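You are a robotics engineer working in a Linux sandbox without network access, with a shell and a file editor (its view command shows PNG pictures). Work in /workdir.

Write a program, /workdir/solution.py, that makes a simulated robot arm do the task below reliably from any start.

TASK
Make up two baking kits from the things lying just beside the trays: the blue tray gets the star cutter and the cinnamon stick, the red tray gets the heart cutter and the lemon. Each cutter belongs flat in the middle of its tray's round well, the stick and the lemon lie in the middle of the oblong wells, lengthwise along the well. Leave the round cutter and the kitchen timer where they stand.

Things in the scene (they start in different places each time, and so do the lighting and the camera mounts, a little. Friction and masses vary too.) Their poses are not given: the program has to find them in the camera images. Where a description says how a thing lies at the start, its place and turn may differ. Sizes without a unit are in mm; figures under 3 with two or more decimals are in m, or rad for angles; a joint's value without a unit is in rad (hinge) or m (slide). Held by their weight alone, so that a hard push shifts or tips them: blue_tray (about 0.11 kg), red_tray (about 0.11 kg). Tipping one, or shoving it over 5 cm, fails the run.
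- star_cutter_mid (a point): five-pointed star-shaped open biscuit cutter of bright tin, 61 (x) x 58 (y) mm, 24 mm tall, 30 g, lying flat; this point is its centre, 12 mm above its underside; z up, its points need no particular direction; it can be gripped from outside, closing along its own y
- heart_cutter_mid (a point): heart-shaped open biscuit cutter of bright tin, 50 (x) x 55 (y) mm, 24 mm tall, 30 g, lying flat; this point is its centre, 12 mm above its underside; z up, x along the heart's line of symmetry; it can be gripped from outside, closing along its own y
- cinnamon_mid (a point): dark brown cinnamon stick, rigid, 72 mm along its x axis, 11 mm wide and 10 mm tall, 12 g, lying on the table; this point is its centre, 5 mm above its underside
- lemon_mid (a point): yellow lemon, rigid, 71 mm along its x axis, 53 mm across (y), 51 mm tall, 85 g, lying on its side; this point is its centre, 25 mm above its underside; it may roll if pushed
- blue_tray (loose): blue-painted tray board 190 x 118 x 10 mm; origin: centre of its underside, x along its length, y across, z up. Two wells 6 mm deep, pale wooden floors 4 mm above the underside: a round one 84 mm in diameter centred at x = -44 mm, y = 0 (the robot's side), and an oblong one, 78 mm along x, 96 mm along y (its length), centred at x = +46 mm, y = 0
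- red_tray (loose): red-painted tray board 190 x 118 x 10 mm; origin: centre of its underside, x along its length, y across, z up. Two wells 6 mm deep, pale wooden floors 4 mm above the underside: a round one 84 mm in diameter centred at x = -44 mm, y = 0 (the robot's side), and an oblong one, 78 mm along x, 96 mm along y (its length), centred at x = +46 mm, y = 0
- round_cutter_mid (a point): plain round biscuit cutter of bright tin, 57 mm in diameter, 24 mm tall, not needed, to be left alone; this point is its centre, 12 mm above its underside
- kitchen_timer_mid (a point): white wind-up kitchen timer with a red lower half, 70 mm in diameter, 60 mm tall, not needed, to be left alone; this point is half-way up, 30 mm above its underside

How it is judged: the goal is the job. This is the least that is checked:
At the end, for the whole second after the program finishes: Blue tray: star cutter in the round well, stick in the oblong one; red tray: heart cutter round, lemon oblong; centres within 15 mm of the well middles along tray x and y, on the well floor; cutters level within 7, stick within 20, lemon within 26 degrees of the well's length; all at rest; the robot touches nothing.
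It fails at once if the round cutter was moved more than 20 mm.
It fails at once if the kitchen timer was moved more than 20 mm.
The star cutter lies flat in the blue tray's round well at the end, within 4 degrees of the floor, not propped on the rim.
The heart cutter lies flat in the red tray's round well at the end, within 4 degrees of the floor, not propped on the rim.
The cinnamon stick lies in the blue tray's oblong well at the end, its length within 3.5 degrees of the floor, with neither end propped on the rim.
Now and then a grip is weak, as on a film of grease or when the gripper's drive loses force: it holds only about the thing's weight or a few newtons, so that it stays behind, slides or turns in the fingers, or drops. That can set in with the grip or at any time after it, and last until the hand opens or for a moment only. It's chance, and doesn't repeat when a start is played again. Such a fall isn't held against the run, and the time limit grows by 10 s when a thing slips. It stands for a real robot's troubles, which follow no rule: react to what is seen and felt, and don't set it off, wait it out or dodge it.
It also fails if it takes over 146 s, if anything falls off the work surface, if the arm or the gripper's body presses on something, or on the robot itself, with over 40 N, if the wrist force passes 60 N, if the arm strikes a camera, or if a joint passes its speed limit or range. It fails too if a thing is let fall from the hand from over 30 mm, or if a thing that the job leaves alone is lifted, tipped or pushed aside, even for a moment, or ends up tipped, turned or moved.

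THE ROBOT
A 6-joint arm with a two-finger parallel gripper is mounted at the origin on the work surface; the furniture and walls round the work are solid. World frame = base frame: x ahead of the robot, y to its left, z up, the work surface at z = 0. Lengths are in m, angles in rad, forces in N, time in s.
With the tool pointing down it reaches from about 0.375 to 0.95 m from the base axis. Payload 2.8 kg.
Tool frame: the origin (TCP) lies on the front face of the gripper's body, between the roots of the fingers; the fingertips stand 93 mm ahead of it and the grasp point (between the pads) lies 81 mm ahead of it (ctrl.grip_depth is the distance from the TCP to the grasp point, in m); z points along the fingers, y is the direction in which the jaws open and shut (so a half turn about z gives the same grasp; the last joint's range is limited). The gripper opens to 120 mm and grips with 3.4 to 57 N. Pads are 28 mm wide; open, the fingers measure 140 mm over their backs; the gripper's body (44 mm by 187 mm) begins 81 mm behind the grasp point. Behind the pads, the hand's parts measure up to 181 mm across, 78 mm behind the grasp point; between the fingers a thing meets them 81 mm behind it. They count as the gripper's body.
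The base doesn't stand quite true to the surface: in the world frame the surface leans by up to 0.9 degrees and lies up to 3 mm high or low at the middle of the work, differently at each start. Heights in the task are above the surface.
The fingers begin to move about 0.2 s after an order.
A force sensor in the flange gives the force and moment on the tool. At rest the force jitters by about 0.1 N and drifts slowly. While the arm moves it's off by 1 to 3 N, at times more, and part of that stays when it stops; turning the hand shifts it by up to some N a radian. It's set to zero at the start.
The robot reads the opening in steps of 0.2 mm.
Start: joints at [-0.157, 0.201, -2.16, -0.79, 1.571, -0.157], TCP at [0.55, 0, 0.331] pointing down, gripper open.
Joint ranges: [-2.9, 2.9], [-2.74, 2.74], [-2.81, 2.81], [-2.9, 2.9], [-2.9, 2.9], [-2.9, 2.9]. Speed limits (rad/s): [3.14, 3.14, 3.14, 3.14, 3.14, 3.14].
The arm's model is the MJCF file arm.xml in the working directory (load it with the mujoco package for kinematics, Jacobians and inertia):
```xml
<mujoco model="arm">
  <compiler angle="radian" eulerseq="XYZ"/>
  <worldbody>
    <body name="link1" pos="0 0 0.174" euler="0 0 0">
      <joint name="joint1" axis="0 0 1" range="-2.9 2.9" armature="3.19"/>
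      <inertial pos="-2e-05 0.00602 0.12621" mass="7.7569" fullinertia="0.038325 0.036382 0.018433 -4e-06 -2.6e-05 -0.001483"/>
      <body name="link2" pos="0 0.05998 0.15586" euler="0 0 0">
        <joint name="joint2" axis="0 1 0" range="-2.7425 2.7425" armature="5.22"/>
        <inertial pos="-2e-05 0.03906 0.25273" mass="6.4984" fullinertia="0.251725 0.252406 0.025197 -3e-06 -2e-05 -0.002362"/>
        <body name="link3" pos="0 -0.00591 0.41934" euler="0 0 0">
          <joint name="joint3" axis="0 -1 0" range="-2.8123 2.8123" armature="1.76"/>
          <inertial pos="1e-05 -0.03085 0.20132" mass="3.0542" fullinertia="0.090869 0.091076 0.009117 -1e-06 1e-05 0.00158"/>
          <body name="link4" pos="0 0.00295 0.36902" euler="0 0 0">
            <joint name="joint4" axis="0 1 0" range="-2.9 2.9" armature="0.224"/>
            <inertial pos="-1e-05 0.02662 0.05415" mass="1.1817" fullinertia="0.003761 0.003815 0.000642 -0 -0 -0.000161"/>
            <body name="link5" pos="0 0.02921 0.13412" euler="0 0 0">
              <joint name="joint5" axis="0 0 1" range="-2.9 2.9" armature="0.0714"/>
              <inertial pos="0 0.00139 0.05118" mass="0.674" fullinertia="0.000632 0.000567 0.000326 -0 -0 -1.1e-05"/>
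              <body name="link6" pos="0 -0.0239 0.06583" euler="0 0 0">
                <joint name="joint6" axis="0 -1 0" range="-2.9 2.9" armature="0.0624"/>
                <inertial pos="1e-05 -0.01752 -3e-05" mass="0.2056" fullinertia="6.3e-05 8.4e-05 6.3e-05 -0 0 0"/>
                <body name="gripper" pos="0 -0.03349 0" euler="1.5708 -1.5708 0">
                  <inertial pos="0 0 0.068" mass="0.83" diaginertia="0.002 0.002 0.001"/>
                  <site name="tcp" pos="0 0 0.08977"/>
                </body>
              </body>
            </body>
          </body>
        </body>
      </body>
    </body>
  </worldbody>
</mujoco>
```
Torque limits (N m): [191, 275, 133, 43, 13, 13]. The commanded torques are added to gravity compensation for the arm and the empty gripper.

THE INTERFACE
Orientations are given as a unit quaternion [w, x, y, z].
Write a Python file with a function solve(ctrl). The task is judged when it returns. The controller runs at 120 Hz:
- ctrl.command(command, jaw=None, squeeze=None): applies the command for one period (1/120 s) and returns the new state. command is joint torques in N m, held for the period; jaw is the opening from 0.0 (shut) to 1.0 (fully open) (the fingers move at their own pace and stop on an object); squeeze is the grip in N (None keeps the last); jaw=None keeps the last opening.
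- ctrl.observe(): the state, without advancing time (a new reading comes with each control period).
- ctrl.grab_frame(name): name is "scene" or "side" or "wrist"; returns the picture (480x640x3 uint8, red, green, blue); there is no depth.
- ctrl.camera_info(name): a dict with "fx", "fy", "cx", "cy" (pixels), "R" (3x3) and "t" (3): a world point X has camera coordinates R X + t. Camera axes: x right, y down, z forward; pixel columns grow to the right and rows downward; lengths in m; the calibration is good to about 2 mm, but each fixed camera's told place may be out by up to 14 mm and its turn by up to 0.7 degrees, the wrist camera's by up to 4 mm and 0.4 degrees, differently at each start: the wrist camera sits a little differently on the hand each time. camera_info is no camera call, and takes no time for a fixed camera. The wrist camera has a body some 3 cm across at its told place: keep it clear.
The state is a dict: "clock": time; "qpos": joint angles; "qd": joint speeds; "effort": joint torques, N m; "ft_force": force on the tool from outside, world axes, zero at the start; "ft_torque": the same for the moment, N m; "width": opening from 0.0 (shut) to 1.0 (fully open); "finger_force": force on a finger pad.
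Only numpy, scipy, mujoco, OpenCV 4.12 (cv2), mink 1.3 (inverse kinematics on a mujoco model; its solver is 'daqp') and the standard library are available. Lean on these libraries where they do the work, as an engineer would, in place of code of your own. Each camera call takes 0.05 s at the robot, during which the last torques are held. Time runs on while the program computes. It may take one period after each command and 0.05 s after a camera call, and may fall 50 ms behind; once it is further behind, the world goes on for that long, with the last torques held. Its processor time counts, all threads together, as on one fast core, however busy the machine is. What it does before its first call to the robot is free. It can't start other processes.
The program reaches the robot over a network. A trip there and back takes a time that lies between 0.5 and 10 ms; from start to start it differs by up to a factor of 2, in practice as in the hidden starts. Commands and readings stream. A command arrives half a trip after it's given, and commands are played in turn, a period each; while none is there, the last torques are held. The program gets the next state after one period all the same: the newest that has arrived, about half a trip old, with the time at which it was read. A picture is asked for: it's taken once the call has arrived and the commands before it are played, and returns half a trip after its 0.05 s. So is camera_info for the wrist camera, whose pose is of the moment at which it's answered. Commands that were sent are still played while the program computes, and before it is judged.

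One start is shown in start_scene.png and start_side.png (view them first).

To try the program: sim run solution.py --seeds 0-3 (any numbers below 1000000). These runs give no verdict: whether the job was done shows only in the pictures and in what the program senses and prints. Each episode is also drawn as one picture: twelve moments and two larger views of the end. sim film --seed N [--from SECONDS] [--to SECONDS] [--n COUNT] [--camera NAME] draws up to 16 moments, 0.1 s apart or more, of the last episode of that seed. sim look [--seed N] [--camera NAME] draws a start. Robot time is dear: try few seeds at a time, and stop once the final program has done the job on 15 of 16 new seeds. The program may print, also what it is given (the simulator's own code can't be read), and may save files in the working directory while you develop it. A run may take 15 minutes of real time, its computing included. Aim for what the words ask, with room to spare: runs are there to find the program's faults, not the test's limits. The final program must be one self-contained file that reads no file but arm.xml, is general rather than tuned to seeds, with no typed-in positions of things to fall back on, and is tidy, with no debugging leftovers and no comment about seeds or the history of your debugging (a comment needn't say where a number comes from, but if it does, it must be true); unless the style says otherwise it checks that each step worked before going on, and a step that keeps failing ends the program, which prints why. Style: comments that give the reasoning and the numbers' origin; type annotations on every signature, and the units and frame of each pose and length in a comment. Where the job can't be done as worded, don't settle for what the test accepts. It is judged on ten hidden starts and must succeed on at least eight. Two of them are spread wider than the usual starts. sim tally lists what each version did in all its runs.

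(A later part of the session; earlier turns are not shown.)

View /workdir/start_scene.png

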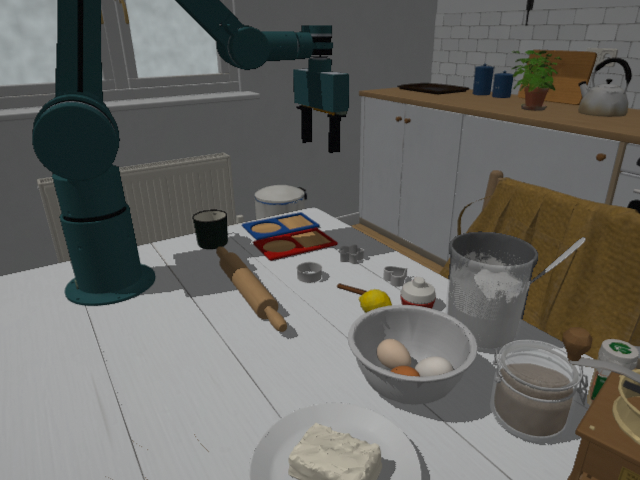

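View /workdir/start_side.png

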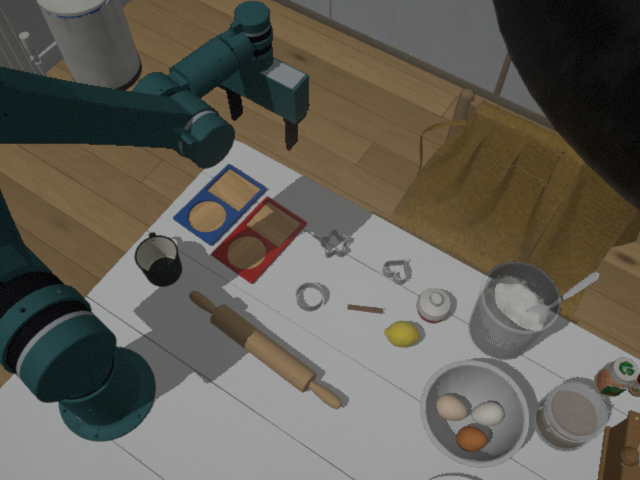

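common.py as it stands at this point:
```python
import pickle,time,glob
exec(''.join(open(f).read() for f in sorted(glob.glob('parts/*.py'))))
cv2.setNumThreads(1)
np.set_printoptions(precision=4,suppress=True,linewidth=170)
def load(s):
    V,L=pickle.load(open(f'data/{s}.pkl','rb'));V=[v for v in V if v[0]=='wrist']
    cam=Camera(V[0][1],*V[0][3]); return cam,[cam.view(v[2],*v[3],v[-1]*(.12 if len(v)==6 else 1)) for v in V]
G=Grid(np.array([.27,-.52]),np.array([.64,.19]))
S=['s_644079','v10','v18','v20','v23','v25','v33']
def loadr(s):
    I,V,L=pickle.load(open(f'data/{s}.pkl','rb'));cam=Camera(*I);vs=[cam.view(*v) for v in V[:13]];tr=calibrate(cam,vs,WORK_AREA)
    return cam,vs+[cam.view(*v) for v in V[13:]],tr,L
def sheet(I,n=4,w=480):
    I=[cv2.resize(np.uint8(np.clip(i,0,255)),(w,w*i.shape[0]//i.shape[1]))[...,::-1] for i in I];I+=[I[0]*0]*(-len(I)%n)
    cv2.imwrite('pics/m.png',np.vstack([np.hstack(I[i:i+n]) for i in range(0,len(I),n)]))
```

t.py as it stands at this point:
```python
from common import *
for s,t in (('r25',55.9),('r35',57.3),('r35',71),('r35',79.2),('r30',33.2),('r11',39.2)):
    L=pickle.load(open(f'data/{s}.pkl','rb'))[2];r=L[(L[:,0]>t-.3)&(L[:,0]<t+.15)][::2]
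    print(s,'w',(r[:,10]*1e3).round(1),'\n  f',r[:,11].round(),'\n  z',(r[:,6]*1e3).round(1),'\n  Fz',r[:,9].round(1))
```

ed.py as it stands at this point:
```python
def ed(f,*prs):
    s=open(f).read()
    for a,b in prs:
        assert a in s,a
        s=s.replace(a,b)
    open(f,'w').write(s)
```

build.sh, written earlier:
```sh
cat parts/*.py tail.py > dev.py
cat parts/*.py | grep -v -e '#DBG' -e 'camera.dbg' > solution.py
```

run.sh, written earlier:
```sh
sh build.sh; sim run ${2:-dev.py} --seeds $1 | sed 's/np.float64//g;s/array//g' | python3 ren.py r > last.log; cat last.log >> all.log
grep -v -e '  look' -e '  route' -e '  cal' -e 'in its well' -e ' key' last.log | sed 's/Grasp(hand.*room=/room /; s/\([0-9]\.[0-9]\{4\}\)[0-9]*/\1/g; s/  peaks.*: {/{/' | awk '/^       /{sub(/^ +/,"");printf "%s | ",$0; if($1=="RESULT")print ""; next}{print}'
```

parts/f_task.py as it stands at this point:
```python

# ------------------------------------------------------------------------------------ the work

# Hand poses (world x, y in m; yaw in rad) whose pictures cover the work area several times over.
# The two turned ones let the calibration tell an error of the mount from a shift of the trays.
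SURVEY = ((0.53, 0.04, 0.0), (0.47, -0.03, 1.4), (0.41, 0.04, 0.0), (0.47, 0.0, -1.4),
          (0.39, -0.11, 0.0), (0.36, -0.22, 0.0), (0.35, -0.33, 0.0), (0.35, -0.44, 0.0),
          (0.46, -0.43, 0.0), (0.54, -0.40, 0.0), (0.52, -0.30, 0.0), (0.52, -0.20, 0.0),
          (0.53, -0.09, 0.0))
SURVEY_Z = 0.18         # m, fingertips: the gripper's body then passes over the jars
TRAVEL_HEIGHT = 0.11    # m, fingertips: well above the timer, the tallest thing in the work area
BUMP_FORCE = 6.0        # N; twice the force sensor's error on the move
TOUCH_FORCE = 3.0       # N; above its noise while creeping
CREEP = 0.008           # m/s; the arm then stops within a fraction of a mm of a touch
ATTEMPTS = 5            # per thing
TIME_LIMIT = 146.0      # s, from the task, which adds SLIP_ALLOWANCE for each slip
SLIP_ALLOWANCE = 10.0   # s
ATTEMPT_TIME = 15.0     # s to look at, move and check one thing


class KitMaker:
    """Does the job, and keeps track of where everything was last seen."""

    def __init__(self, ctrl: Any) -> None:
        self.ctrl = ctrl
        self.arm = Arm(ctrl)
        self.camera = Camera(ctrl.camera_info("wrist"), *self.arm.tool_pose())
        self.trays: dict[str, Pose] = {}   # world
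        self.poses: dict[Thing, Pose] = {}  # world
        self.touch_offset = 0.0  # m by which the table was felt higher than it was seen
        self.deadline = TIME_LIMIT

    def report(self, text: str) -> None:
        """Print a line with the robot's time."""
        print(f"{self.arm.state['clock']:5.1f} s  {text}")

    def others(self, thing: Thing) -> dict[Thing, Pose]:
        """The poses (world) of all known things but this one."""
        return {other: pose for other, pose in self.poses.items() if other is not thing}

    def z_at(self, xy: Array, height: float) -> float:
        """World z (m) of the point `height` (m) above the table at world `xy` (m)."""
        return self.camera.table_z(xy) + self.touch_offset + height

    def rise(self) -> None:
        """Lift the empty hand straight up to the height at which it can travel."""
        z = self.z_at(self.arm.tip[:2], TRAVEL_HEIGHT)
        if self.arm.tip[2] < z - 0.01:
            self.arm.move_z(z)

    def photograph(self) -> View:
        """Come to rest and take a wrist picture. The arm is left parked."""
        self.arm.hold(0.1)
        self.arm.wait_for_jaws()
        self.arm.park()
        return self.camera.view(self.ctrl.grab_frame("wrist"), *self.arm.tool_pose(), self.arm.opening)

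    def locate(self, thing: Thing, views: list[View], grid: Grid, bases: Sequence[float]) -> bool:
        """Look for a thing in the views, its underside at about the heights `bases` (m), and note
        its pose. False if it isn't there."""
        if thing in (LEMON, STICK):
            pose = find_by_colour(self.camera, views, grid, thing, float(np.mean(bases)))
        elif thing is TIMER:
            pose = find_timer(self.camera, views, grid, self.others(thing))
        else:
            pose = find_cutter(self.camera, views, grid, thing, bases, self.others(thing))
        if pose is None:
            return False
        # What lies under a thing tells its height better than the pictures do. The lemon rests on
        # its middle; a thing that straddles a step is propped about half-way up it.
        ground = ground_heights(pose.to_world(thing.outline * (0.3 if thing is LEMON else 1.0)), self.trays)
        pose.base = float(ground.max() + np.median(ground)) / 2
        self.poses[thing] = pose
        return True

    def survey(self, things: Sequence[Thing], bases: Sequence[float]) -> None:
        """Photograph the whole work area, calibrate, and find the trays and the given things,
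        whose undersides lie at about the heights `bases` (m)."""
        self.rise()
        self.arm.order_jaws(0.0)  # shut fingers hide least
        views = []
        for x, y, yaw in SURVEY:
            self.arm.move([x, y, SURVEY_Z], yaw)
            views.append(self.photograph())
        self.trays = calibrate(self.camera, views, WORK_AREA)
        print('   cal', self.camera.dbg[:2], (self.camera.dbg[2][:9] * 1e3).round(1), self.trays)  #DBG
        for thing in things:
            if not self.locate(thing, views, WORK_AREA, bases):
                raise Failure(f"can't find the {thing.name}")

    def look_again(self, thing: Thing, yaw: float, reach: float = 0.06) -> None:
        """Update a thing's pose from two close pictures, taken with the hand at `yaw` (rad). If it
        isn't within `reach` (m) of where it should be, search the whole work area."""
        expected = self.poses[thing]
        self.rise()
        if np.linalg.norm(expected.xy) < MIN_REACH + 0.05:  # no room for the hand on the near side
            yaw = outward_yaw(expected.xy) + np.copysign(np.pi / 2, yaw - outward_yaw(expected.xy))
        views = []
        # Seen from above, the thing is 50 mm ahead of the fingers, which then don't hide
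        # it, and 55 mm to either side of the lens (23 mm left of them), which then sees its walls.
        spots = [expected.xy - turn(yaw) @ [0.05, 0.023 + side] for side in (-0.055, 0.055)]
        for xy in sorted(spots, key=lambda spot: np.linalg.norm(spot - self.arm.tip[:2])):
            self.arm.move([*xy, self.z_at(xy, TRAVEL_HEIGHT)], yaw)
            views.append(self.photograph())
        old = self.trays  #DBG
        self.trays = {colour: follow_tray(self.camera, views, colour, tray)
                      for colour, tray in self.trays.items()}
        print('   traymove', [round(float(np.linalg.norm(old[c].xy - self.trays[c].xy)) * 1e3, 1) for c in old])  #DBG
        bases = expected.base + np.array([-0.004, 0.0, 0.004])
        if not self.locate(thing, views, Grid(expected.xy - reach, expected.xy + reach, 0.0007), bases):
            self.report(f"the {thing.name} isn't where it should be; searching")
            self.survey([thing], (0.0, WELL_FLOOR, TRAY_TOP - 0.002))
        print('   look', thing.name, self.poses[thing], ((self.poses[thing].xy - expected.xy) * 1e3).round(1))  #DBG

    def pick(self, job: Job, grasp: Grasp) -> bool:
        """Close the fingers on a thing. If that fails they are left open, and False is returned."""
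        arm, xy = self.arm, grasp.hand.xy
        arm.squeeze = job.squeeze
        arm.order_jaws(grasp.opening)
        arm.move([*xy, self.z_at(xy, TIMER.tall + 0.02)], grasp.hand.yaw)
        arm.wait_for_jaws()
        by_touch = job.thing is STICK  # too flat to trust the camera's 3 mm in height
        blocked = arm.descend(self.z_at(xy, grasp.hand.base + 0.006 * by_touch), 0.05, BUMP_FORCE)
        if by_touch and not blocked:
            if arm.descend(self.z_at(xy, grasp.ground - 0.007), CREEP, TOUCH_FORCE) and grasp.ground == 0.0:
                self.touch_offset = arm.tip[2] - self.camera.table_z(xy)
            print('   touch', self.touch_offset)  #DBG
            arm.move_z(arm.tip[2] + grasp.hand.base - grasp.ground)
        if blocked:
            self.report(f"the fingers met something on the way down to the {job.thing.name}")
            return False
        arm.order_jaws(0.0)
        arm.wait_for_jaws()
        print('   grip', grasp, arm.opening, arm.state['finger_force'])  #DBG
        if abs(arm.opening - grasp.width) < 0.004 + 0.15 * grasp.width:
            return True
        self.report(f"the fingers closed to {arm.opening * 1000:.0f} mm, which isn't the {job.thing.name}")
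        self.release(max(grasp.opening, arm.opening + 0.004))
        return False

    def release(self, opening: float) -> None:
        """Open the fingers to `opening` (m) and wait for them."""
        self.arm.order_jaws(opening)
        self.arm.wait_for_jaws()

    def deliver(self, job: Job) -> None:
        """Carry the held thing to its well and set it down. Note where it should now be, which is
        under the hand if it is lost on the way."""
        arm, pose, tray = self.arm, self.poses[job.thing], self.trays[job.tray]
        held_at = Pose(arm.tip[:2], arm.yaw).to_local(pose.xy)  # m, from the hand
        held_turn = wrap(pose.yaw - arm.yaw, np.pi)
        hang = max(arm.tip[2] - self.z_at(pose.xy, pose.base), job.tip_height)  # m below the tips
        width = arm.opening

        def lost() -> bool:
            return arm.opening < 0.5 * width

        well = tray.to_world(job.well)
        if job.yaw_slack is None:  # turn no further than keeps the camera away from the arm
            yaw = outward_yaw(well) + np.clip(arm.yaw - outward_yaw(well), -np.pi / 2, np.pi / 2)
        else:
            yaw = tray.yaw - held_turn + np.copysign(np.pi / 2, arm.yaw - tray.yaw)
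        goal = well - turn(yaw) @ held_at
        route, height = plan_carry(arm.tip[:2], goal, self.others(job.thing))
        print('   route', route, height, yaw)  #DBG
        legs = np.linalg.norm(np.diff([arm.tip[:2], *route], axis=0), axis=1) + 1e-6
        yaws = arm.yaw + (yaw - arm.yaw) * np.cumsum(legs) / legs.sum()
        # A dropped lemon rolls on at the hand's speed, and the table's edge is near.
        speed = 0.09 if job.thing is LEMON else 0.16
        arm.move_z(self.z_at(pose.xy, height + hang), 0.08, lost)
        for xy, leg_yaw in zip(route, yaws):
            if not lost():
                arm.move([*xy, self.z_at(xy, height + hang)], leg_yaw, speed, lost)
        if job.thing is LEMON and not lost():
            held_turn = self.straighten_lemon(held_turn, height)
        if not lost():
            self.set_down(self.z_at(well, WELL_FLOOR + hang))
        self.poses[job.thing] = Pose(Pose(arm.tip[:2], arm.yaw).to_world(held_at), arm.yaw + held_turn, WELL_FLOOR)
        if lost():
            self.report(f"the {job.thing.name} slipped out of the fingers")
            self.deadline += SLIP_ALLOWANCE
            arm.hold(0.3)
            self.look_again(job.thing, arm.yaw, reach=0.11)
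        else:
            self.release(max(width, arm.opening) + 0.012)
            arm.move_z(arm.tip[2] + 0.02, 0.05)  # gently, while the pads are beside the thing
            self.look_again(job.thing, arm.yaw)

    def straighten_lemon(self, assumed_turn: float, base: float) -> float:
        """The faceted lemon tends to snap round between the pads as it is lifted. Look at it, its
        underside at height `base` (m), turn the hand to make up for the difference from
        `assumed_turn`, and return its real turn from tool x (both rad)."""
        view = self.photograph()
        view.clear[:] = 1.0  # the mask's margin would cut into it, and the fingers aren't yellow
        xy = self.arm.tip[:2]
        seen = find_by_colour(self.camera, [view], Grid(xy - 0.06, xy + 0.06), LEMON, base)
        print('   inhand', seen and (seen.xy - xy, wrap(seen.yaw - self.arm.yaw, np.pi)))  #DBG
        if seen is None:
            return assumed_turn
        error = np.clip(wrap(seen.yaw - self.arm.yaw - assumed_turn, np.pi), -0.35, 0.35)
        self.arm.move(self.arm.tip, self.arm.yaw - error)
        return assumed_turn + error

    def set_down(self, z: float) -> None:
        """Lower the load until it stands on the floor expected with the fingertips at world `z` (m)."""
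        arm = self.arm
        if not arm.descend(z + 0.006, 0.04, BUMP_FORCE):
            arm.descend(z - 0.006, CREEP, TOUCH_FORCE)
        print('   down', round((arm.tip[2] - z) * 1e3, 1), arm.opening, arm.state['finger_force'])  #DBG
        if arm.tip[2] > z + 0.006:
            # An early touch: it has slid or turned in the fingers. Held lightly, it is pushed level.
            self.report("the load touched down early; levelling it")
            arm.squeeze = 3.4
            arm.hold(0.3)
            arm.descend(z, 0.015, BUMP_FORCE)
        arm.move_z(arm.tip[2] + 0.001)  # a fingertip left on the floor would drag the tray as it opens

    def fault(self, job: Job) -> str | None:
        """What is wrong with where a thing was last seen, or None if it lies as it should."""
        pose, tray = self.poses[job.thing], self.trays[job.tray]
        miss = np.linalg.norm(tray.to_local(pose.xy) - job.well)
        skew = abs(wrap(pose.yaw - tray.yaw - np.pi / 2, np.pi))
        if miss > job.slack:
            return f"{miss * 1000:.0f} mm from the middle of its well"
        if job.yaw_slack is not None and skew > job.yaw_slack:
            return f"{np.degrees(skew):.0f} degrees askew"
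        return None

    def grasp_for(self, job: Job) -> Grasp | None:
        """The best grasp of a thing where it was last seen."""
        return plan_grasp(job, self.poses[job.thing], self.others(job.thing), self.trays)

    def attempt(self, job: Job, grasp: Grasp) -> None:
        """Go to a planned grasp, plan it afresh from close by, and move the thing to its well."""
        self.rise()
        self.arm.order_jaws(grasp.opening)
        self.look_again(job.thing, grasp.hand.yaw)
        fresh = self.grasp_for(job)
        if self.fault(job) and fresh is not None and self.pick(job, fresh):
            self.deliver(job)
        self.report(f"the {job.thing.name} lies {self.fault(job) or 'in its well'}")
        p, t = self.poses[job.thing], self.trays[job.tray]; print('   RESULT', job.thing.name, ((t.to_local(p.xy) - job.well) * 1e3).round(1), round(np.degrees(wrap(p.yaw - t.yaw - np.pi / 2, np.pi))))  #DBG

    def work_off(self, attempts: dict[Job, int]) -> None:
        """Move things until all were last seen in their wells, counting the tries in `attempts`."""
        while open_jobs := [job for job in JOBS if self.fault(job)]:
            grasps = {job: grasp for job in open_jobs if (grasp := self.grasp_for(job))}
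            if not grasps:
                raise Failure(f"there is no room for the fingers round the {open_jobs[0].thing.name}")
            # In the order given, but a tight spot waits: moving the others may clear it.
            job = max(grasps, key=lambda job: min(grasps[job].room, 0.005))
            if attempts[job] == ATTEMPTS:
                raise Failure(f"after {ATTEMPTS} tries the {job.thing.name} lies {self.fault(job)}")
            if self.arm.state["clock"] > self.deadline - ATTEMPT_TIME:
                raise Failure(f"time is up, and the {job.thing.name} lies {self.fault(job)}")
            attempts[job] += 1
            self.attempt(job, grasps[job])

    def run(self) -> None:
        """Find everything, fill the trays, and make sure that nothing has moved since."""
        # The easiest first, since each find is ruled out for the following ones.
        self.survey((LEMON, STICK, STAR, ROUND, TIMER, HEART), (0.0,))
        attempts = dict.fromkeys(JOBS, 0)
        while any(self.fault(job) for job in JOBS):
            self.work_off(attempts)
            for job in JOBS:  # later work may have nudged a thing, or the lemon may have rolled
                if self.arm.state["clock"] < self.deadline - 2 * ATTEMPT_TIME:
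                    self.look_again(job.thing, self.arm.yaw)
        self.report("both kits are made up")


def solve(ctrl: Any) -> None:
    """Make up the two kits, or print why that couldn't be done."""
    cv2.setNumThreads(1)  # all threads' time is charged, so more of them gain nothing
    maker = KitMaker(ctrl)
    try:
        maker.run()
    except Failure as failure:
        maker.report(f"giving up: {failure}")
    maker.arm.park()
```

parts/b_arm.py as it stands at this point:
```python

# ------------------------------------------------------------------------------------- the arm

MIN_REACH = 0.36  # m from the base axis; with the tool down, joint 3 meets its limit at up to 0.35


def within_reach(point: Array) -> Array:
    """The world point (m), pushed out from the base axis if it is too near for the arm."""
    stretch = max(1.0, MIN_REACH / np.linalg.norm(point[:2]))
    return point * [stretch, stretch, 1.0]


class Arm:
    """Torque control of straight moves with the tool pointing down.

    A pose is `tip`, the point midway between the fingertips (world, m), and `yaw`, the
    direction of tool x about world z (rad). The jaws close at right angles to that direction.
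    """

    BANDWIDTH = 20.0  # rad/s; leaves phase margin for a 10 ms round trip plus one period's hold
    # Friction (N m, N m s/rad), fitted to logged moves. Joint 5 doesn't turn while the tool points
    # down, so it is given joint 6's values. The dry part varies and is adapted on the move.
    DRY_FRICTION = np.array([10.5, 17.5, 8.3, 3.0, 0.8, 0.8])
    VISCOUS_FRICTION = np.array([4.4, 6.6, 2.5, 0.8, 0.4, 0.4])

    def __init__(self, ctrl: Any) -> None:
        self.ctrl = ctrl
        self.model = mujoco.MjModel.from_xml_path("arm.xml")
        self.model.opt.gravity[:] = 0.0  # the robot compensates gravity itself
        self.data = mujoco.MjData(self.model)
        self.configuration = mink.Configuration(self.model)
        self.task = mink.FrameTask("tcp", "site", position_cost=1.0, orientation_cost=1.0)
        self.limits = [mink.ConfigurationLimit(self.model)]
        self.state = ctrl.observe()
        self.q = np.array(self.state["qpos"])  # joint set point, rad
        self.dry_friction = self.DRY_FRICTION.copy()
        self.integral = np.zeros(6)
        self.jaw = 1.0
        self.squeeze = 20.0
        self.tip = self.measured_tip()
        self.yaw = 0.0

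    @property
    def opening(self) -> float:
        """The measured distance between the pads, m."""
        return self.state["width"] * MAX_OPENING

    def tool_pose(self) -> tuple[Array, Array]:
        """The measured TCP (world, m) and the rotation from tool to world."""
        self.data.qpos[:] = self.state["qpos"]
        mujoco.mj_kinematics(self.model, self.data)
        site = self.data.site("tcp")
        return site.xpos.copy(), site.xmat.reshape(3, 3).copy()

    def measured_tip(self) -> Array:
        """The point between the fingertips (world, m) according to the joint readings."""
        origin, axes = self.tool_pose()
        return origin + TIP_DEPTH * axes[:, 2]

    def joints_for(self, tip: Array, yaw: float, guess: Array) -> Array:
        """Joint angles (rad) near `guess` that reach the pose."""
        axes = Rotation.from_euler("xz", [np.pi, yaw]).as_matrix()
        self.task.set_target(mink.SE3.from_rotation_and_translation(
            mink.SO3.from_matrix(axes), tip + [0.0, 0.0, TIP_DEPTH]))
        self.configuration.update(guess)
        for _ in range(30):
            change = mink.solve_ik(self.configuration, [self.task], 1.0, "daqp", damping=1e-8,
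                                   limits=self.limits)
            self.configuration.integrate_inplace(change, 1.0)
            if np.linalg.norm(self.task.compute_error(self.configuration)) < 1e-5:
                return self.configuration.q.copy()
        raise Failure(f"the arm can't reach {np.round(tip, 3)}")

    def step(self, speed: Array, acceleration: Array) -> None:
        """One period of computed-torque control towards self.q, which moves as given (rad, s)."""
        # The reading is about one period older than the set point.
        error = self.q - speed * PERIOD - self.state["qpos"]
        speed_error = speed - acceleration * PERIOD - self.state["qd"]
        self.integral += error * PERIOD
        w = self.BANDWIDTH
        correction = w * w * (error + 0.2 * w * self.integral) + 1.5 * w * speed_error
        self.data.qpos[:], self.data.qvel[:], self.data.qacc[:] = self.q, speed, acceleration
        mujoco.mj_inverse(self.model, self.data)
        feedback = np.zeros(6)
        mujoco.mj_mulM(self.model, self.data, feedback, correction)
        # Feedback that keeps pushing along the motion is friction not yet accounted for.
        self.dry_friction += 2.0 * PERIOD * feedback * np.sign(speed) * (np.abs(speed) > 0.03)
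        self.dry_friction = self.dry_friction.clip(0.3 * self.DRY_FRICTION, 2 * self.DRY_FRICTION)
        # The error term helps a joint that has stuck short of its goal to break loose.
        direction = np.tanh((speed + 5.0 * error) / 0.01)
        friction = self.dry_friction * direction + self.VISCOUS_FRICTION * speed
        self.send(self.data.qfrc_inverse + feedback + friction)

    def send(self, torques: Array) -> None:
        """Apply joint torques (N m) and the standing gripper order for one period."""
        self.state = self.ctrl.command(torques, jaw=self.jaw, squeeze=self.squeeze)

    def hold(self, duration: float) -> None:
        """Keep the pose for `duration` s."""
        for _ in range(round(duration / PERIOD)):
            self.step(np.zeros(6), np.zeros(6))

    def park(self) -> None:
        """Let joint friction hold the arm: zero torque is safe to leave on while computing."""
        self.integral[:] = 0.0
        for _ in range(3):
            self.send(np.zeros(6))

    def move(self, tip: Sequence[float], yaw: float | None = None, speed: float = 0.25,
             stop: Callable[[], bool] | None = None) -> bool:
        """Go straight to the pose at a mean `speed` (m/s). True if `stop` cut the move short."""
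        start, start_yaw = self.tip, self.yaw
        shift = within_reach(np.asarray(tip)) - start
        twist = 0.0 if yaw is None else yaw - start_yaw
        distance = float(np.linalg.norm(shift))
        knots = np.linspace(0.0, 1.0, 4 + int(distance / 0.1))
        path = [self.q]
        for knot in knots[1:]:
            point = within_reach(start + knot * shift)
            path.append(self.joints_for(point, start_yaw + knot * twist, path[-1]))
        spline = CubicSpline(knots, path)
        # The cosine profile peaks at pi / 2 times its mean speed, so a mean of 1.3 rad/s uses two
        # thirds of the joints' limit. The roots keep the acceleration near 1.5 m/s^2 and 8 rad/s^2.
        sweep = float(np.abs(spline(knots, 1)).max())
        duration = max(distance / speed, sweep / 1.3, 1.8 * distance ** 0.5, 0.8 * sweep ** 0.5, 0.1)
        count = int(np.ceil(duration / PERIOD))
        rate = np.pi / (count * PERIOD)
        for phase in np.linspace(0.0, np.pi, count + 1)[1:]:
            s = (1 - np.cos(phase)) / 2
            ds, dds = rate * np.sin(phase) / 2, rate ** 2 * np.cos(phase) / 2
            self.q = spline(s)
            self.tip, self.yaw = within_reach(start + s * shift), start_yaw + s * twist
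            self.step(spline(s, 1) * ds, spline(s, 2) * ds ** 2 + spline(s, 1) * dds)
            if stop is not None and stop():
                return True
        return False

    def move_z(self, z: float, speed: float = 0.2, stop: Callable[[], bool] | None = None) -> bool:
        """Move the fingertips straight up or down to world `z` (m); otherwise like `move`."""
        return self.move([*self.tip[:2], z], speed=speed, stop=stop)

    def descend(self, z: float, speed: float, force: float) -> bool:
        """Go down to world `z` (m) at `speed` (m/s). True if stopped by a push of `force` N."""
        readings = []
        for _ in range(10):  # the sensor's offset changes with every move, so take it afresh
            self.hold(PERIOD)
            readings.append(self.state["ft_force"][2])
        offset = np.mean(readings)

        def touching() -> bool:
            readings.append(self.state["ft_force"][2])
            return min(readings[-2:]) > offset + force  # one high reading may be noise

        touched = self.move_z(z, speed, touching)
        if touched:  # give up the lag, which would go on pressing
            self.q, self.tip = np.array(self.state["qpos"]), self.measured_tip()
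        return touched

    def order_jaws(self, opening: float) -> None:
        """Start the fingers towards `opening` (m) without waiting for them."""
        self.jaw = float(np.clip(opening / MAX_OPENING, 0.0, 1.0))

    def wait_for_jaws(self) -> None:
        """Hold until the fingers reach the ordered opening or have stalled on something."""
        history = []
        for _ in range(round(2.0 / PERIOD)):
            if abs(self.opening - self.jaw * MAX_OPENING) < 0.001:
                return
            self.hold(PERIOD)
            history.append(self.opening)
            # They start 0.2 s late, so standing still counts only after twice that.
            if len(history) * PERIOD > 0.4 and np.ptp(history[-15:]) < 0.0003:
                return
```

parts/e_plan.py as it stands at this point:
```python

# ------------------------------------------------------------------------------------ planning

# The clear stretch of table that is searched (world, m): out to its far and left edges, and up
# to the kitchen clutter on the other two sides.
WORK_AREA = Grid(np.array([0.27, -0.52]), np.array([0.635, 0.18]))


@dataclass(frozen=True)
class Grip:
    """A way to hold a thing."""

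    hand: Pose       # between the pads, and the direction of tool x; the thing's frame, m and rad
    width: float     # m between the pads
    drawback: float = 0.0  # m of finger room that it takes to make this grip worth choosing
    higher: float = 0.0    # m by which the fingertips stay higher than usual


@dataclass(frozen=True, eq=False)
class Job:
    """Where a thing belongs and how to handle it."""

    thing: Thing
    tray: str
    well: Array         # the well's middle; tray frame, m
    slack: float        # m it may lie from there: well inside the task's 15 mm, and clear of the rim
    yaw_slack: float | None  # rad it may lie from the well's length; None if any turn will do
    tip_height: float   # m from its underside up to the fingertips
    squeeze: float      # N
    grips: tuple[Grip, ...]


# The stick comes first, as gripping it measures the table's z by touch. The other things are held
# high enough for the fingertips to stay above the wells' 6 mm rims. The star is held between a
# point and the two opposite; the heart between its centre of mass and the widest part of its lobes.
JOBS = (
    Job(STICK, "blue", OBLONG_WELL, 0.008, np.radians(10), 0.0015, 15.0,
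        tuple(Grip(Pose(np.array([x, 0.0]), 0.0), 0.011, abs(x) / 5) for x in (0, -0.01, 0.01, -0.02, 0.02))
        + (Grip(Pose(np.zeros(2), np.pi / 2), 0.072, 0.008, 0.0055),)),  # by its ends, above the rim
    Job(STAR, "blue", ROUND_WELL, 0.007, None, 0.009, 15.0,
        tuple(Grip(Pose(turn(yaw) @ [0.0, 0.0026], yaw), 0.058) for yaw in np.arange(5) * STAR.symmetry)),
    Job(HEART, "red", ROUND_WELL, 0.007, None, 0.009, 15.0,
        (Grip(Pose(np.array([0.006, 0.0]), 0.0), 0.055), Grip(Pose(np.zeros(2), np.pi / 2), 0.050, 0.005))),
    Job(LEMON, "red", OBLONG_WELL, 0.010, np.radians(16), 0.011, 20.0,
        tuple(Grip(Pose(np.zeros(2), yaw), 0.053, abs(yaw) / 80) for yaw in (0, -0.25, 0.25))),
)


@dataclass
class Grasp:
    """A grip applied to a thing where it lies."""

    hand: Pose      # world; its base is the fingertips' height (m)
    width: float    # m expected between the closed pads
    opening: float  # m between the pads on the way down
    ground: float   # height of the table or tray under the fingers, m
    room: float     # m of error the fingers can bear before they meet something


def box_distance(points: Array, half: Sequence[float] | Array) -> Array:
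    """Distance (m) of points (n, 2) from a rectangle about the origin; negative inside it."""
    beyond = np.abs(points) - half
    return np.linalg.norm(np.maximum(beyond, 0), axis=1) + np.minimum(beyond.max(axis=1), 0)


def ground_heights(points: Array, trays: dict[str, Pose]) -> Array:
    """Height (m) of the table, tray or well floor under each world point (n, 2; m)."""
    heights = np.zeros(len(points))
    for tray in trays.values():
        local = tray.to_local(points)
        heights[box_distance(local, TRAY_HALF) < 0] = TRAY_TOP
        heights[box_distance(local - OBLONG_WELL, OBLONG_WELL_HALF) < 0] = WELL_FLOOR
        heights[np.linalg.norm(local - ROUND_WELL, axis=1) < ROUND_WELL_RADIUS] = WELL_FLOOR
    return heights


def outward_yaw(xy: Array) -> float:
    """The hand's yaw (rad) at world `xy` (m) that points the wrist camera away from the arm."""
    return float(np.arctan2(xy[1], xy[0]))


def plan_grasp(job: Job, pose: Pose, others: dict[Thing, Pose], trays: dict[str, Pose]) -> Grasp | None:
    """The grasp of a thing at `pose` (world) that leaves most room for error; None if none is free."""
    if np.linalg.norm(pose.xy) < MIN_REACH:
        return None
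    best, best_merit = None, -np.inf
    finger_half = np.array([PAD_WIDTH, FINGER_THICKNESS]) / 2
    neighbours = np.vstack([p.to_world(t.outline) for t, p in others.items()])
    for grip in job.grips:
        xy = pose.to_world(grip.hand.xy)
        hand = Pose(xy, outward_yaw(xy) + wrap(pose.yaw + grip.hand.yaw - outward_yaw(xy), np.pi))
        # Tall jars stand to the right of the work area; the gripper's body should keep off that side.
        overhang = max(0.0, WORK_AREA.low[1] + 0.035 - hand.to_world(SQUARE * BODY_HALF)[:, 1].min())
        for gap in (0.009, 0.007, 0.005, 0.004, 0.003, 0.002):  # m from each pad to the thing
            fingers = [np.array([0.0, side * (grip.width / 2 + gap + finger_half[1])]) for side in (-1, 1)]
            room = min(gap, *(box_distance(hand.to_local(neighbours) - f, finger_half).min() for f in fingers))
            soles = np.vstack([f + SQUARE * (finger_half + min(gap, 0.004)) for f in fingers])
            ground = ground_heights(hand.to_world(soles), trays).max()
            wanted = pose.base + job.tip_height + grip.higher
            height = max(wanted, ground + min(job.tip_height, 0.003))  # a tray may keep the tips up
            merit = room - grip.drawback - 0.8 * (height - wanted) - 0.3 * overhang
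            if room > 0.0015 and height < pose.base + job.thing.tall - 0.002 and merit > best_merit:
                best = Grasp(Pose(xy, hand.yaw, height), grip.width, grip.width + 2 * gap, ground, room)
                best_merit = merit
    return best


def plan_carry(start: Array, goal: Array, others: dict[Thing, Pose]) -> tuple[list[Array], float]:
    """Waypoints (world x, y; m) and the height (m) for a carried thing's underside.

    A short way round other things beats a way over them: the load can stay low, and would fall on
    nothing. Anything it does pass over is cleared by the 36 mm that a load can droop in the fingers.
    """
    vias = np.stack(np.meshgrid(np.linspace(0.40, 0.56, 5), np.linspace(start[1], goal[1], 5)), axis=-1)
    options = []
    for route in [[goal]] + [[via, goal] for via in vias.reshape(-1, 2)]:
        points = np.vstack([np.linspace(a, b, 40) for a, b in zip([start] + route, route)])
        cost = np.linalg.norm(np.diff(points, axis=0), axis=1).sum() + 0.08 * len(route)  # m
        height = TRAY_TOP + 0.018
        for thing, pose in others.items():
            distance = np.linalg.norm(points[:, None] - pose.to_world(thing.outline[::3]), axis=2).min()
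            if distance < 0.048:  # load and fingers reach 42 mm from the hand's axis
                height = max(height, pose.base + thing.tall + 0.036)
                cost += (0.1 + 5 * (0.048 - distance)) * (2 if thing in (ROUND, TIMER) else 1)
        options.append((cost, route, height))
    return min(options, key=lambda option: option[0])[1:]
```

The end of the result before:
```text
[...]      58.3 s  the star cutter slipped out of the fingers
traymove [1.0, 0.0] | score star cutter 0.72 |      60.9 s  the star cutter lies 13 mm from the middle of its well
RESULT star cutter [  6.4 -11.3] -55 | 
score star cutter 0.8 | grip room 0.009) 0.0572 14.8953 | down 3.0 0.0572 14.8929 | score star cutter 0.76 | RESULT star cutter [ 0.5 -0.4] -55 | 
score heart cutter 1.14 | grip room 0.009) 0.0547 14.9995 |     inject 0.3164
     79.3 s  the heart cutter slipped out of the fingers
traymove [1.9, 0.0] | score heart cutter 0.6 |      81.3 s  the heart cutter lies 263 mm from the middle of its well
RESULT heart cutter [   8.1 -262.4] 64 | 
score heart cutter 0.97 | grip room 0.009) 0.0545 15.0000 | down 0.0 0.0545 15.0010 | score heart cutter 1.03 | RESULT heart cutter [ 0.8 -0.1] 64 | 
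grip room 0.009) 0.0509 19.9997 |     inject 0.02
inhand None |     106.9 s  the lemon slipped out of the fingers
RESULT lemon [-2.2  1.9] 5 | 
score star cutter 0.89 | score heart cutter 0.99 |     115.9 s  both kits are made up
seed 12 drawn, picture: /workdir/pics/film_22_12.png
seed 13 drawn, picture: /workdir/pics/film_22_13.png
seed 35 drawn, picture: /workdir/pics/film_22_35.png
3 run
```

```bash
cd /workdir; cat > t.py <<'E'
from common import *
cam,vs,tr,L=loadr('r13');v2=loadr('r12')[1];v3=loadr('r35')[1]
sheet([v.rgb for v in vs[15:17]+vs[30:32]+v2[-2:]+v3[-2:]])
for s in ('r13','r12','r35'):
  L=pickle.load(open(f'data/{s}.pkl','rb'))[2];print(s,np.unique(L[L[:,9]>8,0].round(0)),abs(L[:,12:]).max(0))
E
python3 t.py; grep -A28 '^seed 13: ran' last.log | cut -c1-220
```

View /workdir/pics/m.png

```text
r13 [21. 45. 58.] [1.0636 0.9012 2.7793 2.019  1.5761 1.9556]
r12 [21. 28. 49. 50. 75.] [1.0527 0.8739 2.7789 1.8753 1.5723 1.7944]
r35 [20. 25. 35. 48. 49. 76.] [1.0528 0.93   2.7693 1.9328 1.5731 2.0929]
seed 13: ran (117.27 s, 11.01 s of it while the program computed)
  peaks (forces smoothed over 0.04 s; joint_speed as a share of its limit): {'wrist_N': 17.12, 'joint_speed': 0.65}
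  printed:
       cal (977, (0.4993316303290598)) [ 1.5 -1.1 -1.  -0.1  2.3  2.2 -8.3  0.9  1. ] {'blue': Pose(xy=([ 0.42173145, -0.05161196]), yaw=(-0.04835823521155234), base=0.0), 'red': Pose(xy=([0.52082516, 0.10039885]), yaw=(
       score star cutter 0.72
       score round cutter 0.8
       timer 0.31 [ 0.535 -0.185] 0.13262061774730682
       score heart cutter 0.88
       traymove [0.0, 0.0]
       look cinnamon stick Pose(xy=([ 0.50268153, -0.3175734 ]), yaw=(1.2562514438602475), base=0.0) [0.1 0.4]
       touch -0.0012154040982527052
       grip Grasp(hand=Pose(xy=([ 0.50268153, -0.3175734 ]), yaw=(-1.8853412097295454), base=0.0015), width=0.011, opening=0.028999999999999998, ground=(0.0), room=0.009) 0.010552964690206527 14.99608354177326
       route [([ 0.44      , -0.25170251]), ([ 0.46783488, -0.05386901])] 0.06 -1.619154562006449
    inject 0.15968542729961305
     23.8 s  the cinnamon stick slipped out of the fingers
       traymove [0.5, 0.0]
     25.9 s  the cinnamon stick isn't where it should be; searching
       cal (942, (0.5001862429242688)) [ 1.4 -1.5 -1.  -1.1  2.7  2.3 -9.5  3.8  0.8] {'blue': Pose(xy=([ 0.4217223 , -0.05160279]), yaw=(-0.0481498827044071), base=0.0), 'red': Pose(xy=([0.52075991, 0.10029294]), yaw=(-
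       look cinnamon stick Pose(xy=([ 0.45474491, -0.14003004]), yaw=(1.4616758910278376), base=0.005) [ -7.9 -50.3]
     38.8 s  the cinnamon stick lies 87 mm from the middle of its well
       RESULT cinnamon stick [ -8.8 -86.7] -3
       traymove [0.0, 0.0]
       look cinnamon stick Pose(xy=([ 0.45504205, -0.13896147]), yaw=(1.4369573970896843), base=0.005) [0.3 1.1]
       touch -0.0005373851532834862
       grip Grasp(hand=Pose(xy=([ 0.45504205, -0.13896147]), yaw=(-1.7046352565001088), base=0.006500000000000001), width=0.011, opening=0.028999999999999998, ground=(0.0), room=0.009) 0.010552964690206527 14.99632937600
       route [([ 0.46778421, -0.05384056])] 0.027999999999999997 -1.6189462094993037
       down 4.3 0.010552964690206527 14.993528625927866
       traymove [0.5, 0.0]
       look cinnamon stick Pose(xy=([ 0.46741582, -0.05414887]), yaw=(1.5228320864538407), base=0.004) [ 0.1 -0.1]
```

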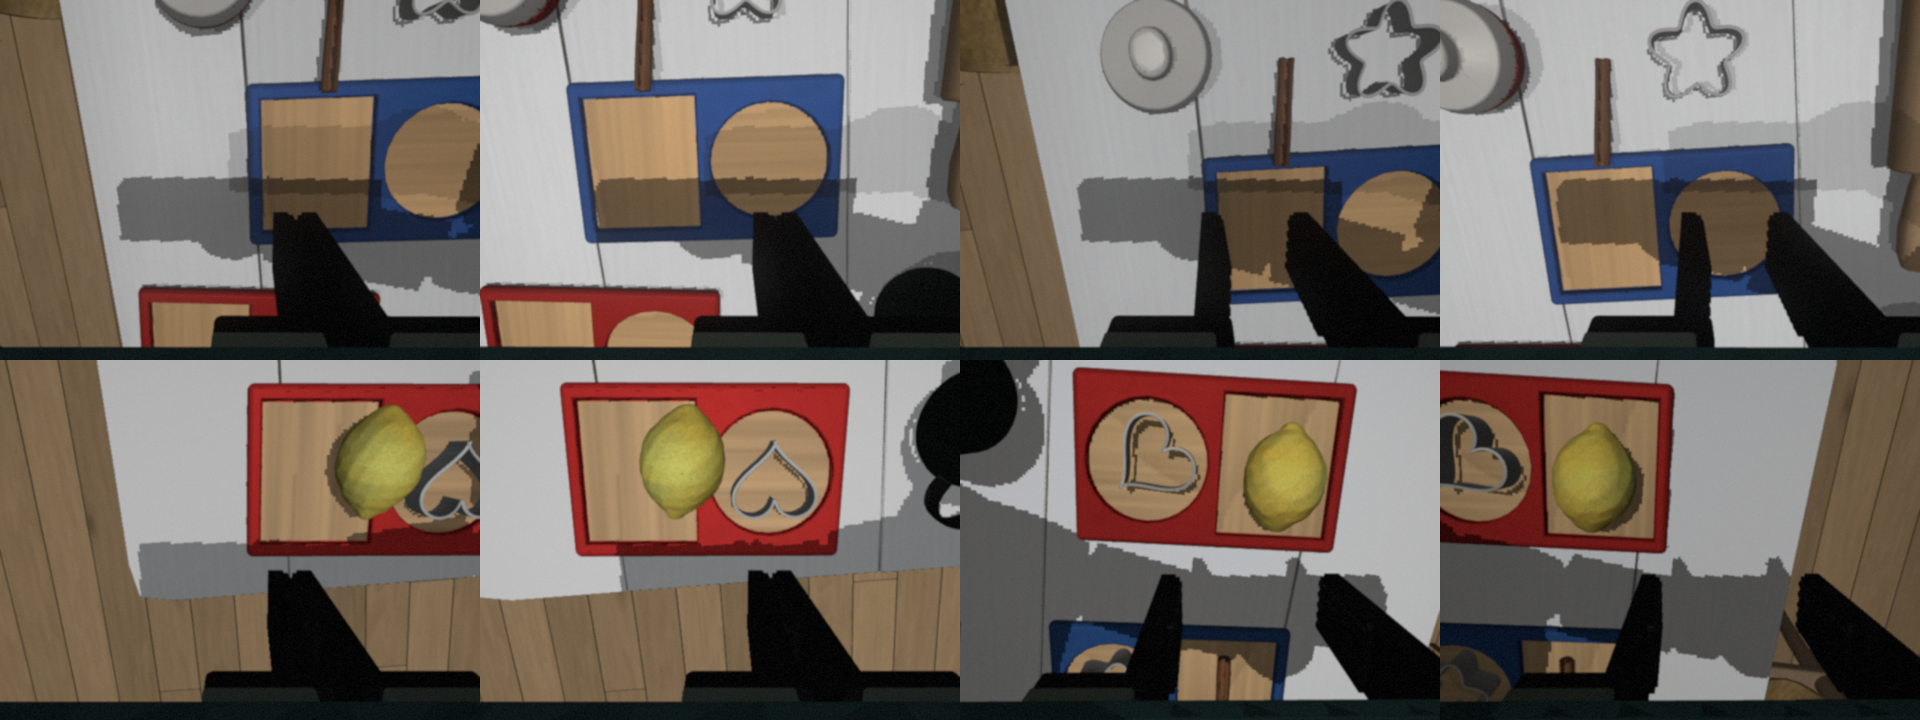

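```bash
cd /workdir; python3 - <<'E'
from ed import ed
s=open('parts/f_task.py').read()
a=s.index('    def look_again');b=s.index('    def pick')
s=s[:a]+'''    def look_again(self, thing: Thing, yaw: float, looks: Sequence[tuple[float, float]] = LOOKS) -> None:
        """Update the poses of a thing and of the trays from pairs of pictures, taken with the hand
        at `yaw` (rad) as `looks` says, until it shows. Failing that, search the whole work area."""
        expected = self.poses[thing]
        self.rise()
        if np.linalg.norm(expected.xy) < MIN_REACH + 0.05:  # no room for the hand on the near side
            yaw = outward_yaw(expected.xy) + np.copysign(np.pi / 2, yaw - outward_yaw(expected.xy))
        # Seen from above, the thing is 50 mm ahead of the fingers, which then don't hide it, and
        # 55 mm to either side of the lens (23 mm left of them), which then sees its walls.
        spots = [expected.xy - turn(yaw) @ [0.05, 0.023 + side] for side in (-0.055, 0.055)]
        bases = expected.base + np.array([-0.004, 0.0, 0.004])
        for height, reach in looks:
            views = []
            for xy in sorted(spots, key=lambda spot: np.linalg.norm(spot - self.arm.tip[:2])):
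                self.arm.move([*xy, self.z_at(xy, height)], yaw)
                views.append(self.photograph())
            old = self.trays  #DBG
            self.trays = {colour: follow_tray(self.camera, views, colour, tray)
                          for colour, tray in self.trays.items()}
            print('   traymove', [round(float(np.linalg.norm(old[c].xy - self.trays[c].xy)) * 1e3, 1) for c in old])  #DBG
            if self.locate(thing, views, Grid(expected.xy - reach, expected.xy + reach, 0.0007), bases):
                print('   look', thing.name, self.poses[thing], ((self.poses[thing].xy - expected.xy) * 1e3).round(1))  #DBG
                return
        self.report(f"the {thing.name} isn't where it should be; searching")
        self.survey([thing], (0.0, WELL_FLOOR, 2 * WELL_FLOOR))

'''+s[b:]
open('parts/f_task.py','w').write(s)
ed('parts/f_task.py',
("BUMP_FORCE = ","# A close and a wide look at one thing: the fingertips' height and how far round it to search (m).\nLOOKS = ((TRAVEL_HEIGHT, 0.06), (0.22, 0.14))\nBUMP_FORCE = "),
("        bases = expected.base +","        # The jars stand higher than the fingertips, so these stay well inside the work area.\n        spots = [np.maximum(spot, WORK_AREA.low + [0.0, 0.08]) for spot in spots]\n        bases = expected.base +"),
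("reach=0.11)","LOOKS[1:])"),
("WELL_FLOOR + hang))","WELL_FLOOR + hang), lost)"),
('''z: float) -> None:
        """Lower the load until it stands on the floor expected with the fingertips at world `z` (m)."""''',
'''z: float, lost: Callable[[], bool]) -> None:
        """Lower the load until it is `lost` or stands on the floor, which it should meet with the
        fingertips at world `z` (m)."""'''),
("0.04, BUMP_FORCE)","0.04, BUMP_FORCE, lost)"),("z - 0.006, CREEP, TOUCH_FORCE","z - 0.006, CREEP, TOUCH_FORCE, lost"),("0.015, BUMP_FORCE)","0.015, BUMP_FORCE, lost)"),
("> z + 0.006:","> z + 0.006 and not lost():"),("CREEP = 0.008","CREEP = 0.006"),
("return arm.opening < 0.5 * width","return arm.opening < 0.6 * width"))
ed('parts/b_arm.py',
('''force: float) -> bool:
        """Go down to world `z` (m) at `speed` (m/s). True if stopped by a push of `force` N."""''',
'''force: float, stop: Callable[[], bool] | None = None) -> bool:
        """Go down to world `z` (m) at `speed` (m/s). True if a push of `force` N or `stop` ended it."""'''),
("            return min(readings[-2:]) > offset + force  # one high reading may be noise","            pushed = min(readings[-2:]) > offset + force  # one high reading may be noise\n            return pushed or (stop is not None and stop())"))
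ed('parts/e_plan.py',("for yaw in (0, -0.25, 0.25))),","for yaw in (0, -0.25, 0.25))\n        + tuple(Grip(Pose(np.array([x, 0.0]), 0.0), 0.053, 0.004) for x in (-0.008, 0.008))\n        + (Grip(Pose(np.zeros(2), np.pi / 2), 0.071, 0.008),)),  # by its ends"))
E
sh build.sh; (cat dev.py; echo "
import dataclasses
JOBS=tuple(dataclasses.replace(j,grips=j.grips[-1:]) for j in JOBS)") > fb.py;cat dev.py inject.py > drop.py
F='s/traymove \[0\.., 0\..\] | //g'; sh run.sh 14,15 fb.py | sed "$F";  sh run.sh 12 drop.py | sed "$F"
```

```text
seed 14: ran (14.47 s, 0.73 s of it while the program computed)
{'wrist_N': 1.96, 'joint_speed': 0.64}
  printed:
     12.4 s  giving up: can't find the cinnamon stick
seed 15: ran (61.56 s, 3.87 s of it while the program computed)
{'wrist_N': 33.3, 'joint_speed': 0.64}
  printed:
score star cutter 1.16 | score round cutter 0.94 | timer 0.49 [ 0.575 -0.205] 0.1042 | score heart cutter 1.2 | touch -0.0007 | grip room 0.009) 0.0009 9.7170 |      23.0 s  the fingers closed to 1 mm, which isn't the cinnamon stick
     23.7 s  the cinnamon stick lies 523 mm from the middle of its well
RESULT cinnamon stick [ -73.5 -517.8] -16 | 
touch -0.0008 | grip room 0.009) 0.0009 10.2226 |      32.0 s  the fingers closed to 1 mm, which isn't the cinnamon stick
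     32.7 s  the cinnamon stick lies 482 mm from the middle of its well
RESULT cinnamon stick [ -90.1 -473.4] -23 | 
touch -0.0009 | grip room 0.007) 0.0009 10.6284 |      39.6 s  the fingers closed to 1 mm, which isn't the cinnamon stick
     40.2 s  the cinnamon stick lies 449 mm from the middle of its well
RESULT cinnamon stick [ -93.  -438.9] -30 | 
     42.1 s  the cinnamon stick lies 418 mm from the middle of its well
RESULT cinnamon stick [ -86.3 -409.3] -30 | 
score star cutter 1.16 | grip room (0.0065)) 0.0570 14.7496 | down -0.8 0.0570 14.7478 | score star cutter 1.09 | RESULT star cutter [ 1.6 -1.1] -85 | 
grip room 0.009) 0.0689 20.0001 |      60.2 s  giving up: the arm can't reach [ 0.44  -0.151  0.038]
seed 14 drawn, picture: /workdir/pics/film_24_14.png
seed 15 drawn, picture: /workdir/pics/film_24_15.png
2 run
seed 12: stopped at 146.01 s: out of time (146.01 s, 16.86 s of it while the program computed)
{'wrist_N': 3.26, 'joint_speed': 0.65}
  printed:
score star cutter 1.06 | score round cutter 0.99 | timer 0.5 [ 0.56  -0.242] 0.1125 | score heart cutter 0.85 | touch 0.0002 | grip room 0.009) 0.0105 14.9977 |     inject 0.035
down 82.6 0.0054 0.0 |      26.0 s  the cinnamon stick slipped out of the fingers
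     28.1 s  the cinnamon stick lies 10 mm from the middle of its well
RESULT cinnamon stick [9.8 2.1] 1 | 
touch 0.0002 | grip room 0.007) 0.0107 14.9946 | down 0.3 0.0107 14.9947 | RESULT cinnamon stick [ 0.7 -0.2] 0 | 
score star cutter 0.98 | grip room 0.009) 0.0573 14.9829 |     inject 0.035
down 79.7 0.0334 0.0 |      46.9 s  the star cutter slipped out of the fingers
score star cutter 0.96 |      49.0 s  the star cutter lies 9 mm from the middle of its well
RESULT star cutter [-9.3 -1.4] -22 | 
score star cutter 0.99 | grip room 0.009) 0.0572 14.8612 | down -0.1 0.0572 14.8609 | score star cutter 1.01 | RESULT star cutter [0.2 0.5] -22 | 
score heart cutter 1.31 | grip room 0.009) 0.0547 14.9987 |     inject 0.035
down 83.4 0.0085 0.0 |      70.6 s  the heart cutter slipped out of the fingers
score heart cutter 0.9 |      72.6 s  the heart cutter lies 17 mm from the middle of its well
RESULT heart cutter [-6.5 15.4] -29 | 
score heart cutter 0.84 | grip room 0.009) 0.0552 14.8568 | down 2.4 0.0552 14.8774 | score heart cutter 1.01 | RESULT heart cutter [1.2 2.7] -29 | 
grip room 0.009) 0.0507 19.9998 |     inject 0.06
     98.6 s  the lemon slipped out of the fingers
    100.8 s  the lemon lies 70 mm from the middle of its well
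RESULT lemon [-66.9 -19.8] -32 | 
grip room 0.009) 0.0669 19.4600 | inhand (([-0.0022, -0.0005]), (1.4950)) | down -0.3 0.0669 19.3365 |     112.6 s  the lemon lies 15 mm from the middle of its well
RESULT lemon [14.9 -1.4] -4 | 
grip room 0.009) 0.0512 19.9985 | inhand (([ 0.0001, -0.0001]), (0.0699)) | down 0.0 0.0514 19.9980 | RESULT lemon [-0.2  0.5] -5 | 
score star cutter 1.04 | score heart cutter 1.03 | score heart cutter 1.03 | grip room 0.009) 0.0547 14.9971 | down -0.0 0.0547 14.9978 | score heart cutter 1.02 | RESULT heart cutter [1.2 0.5] -17 | 
score star cutter 1.0 | score heart cutter 1.03 | seed 12 drawn, picture: /workdir/pics/film_25_12.png
1 run
```

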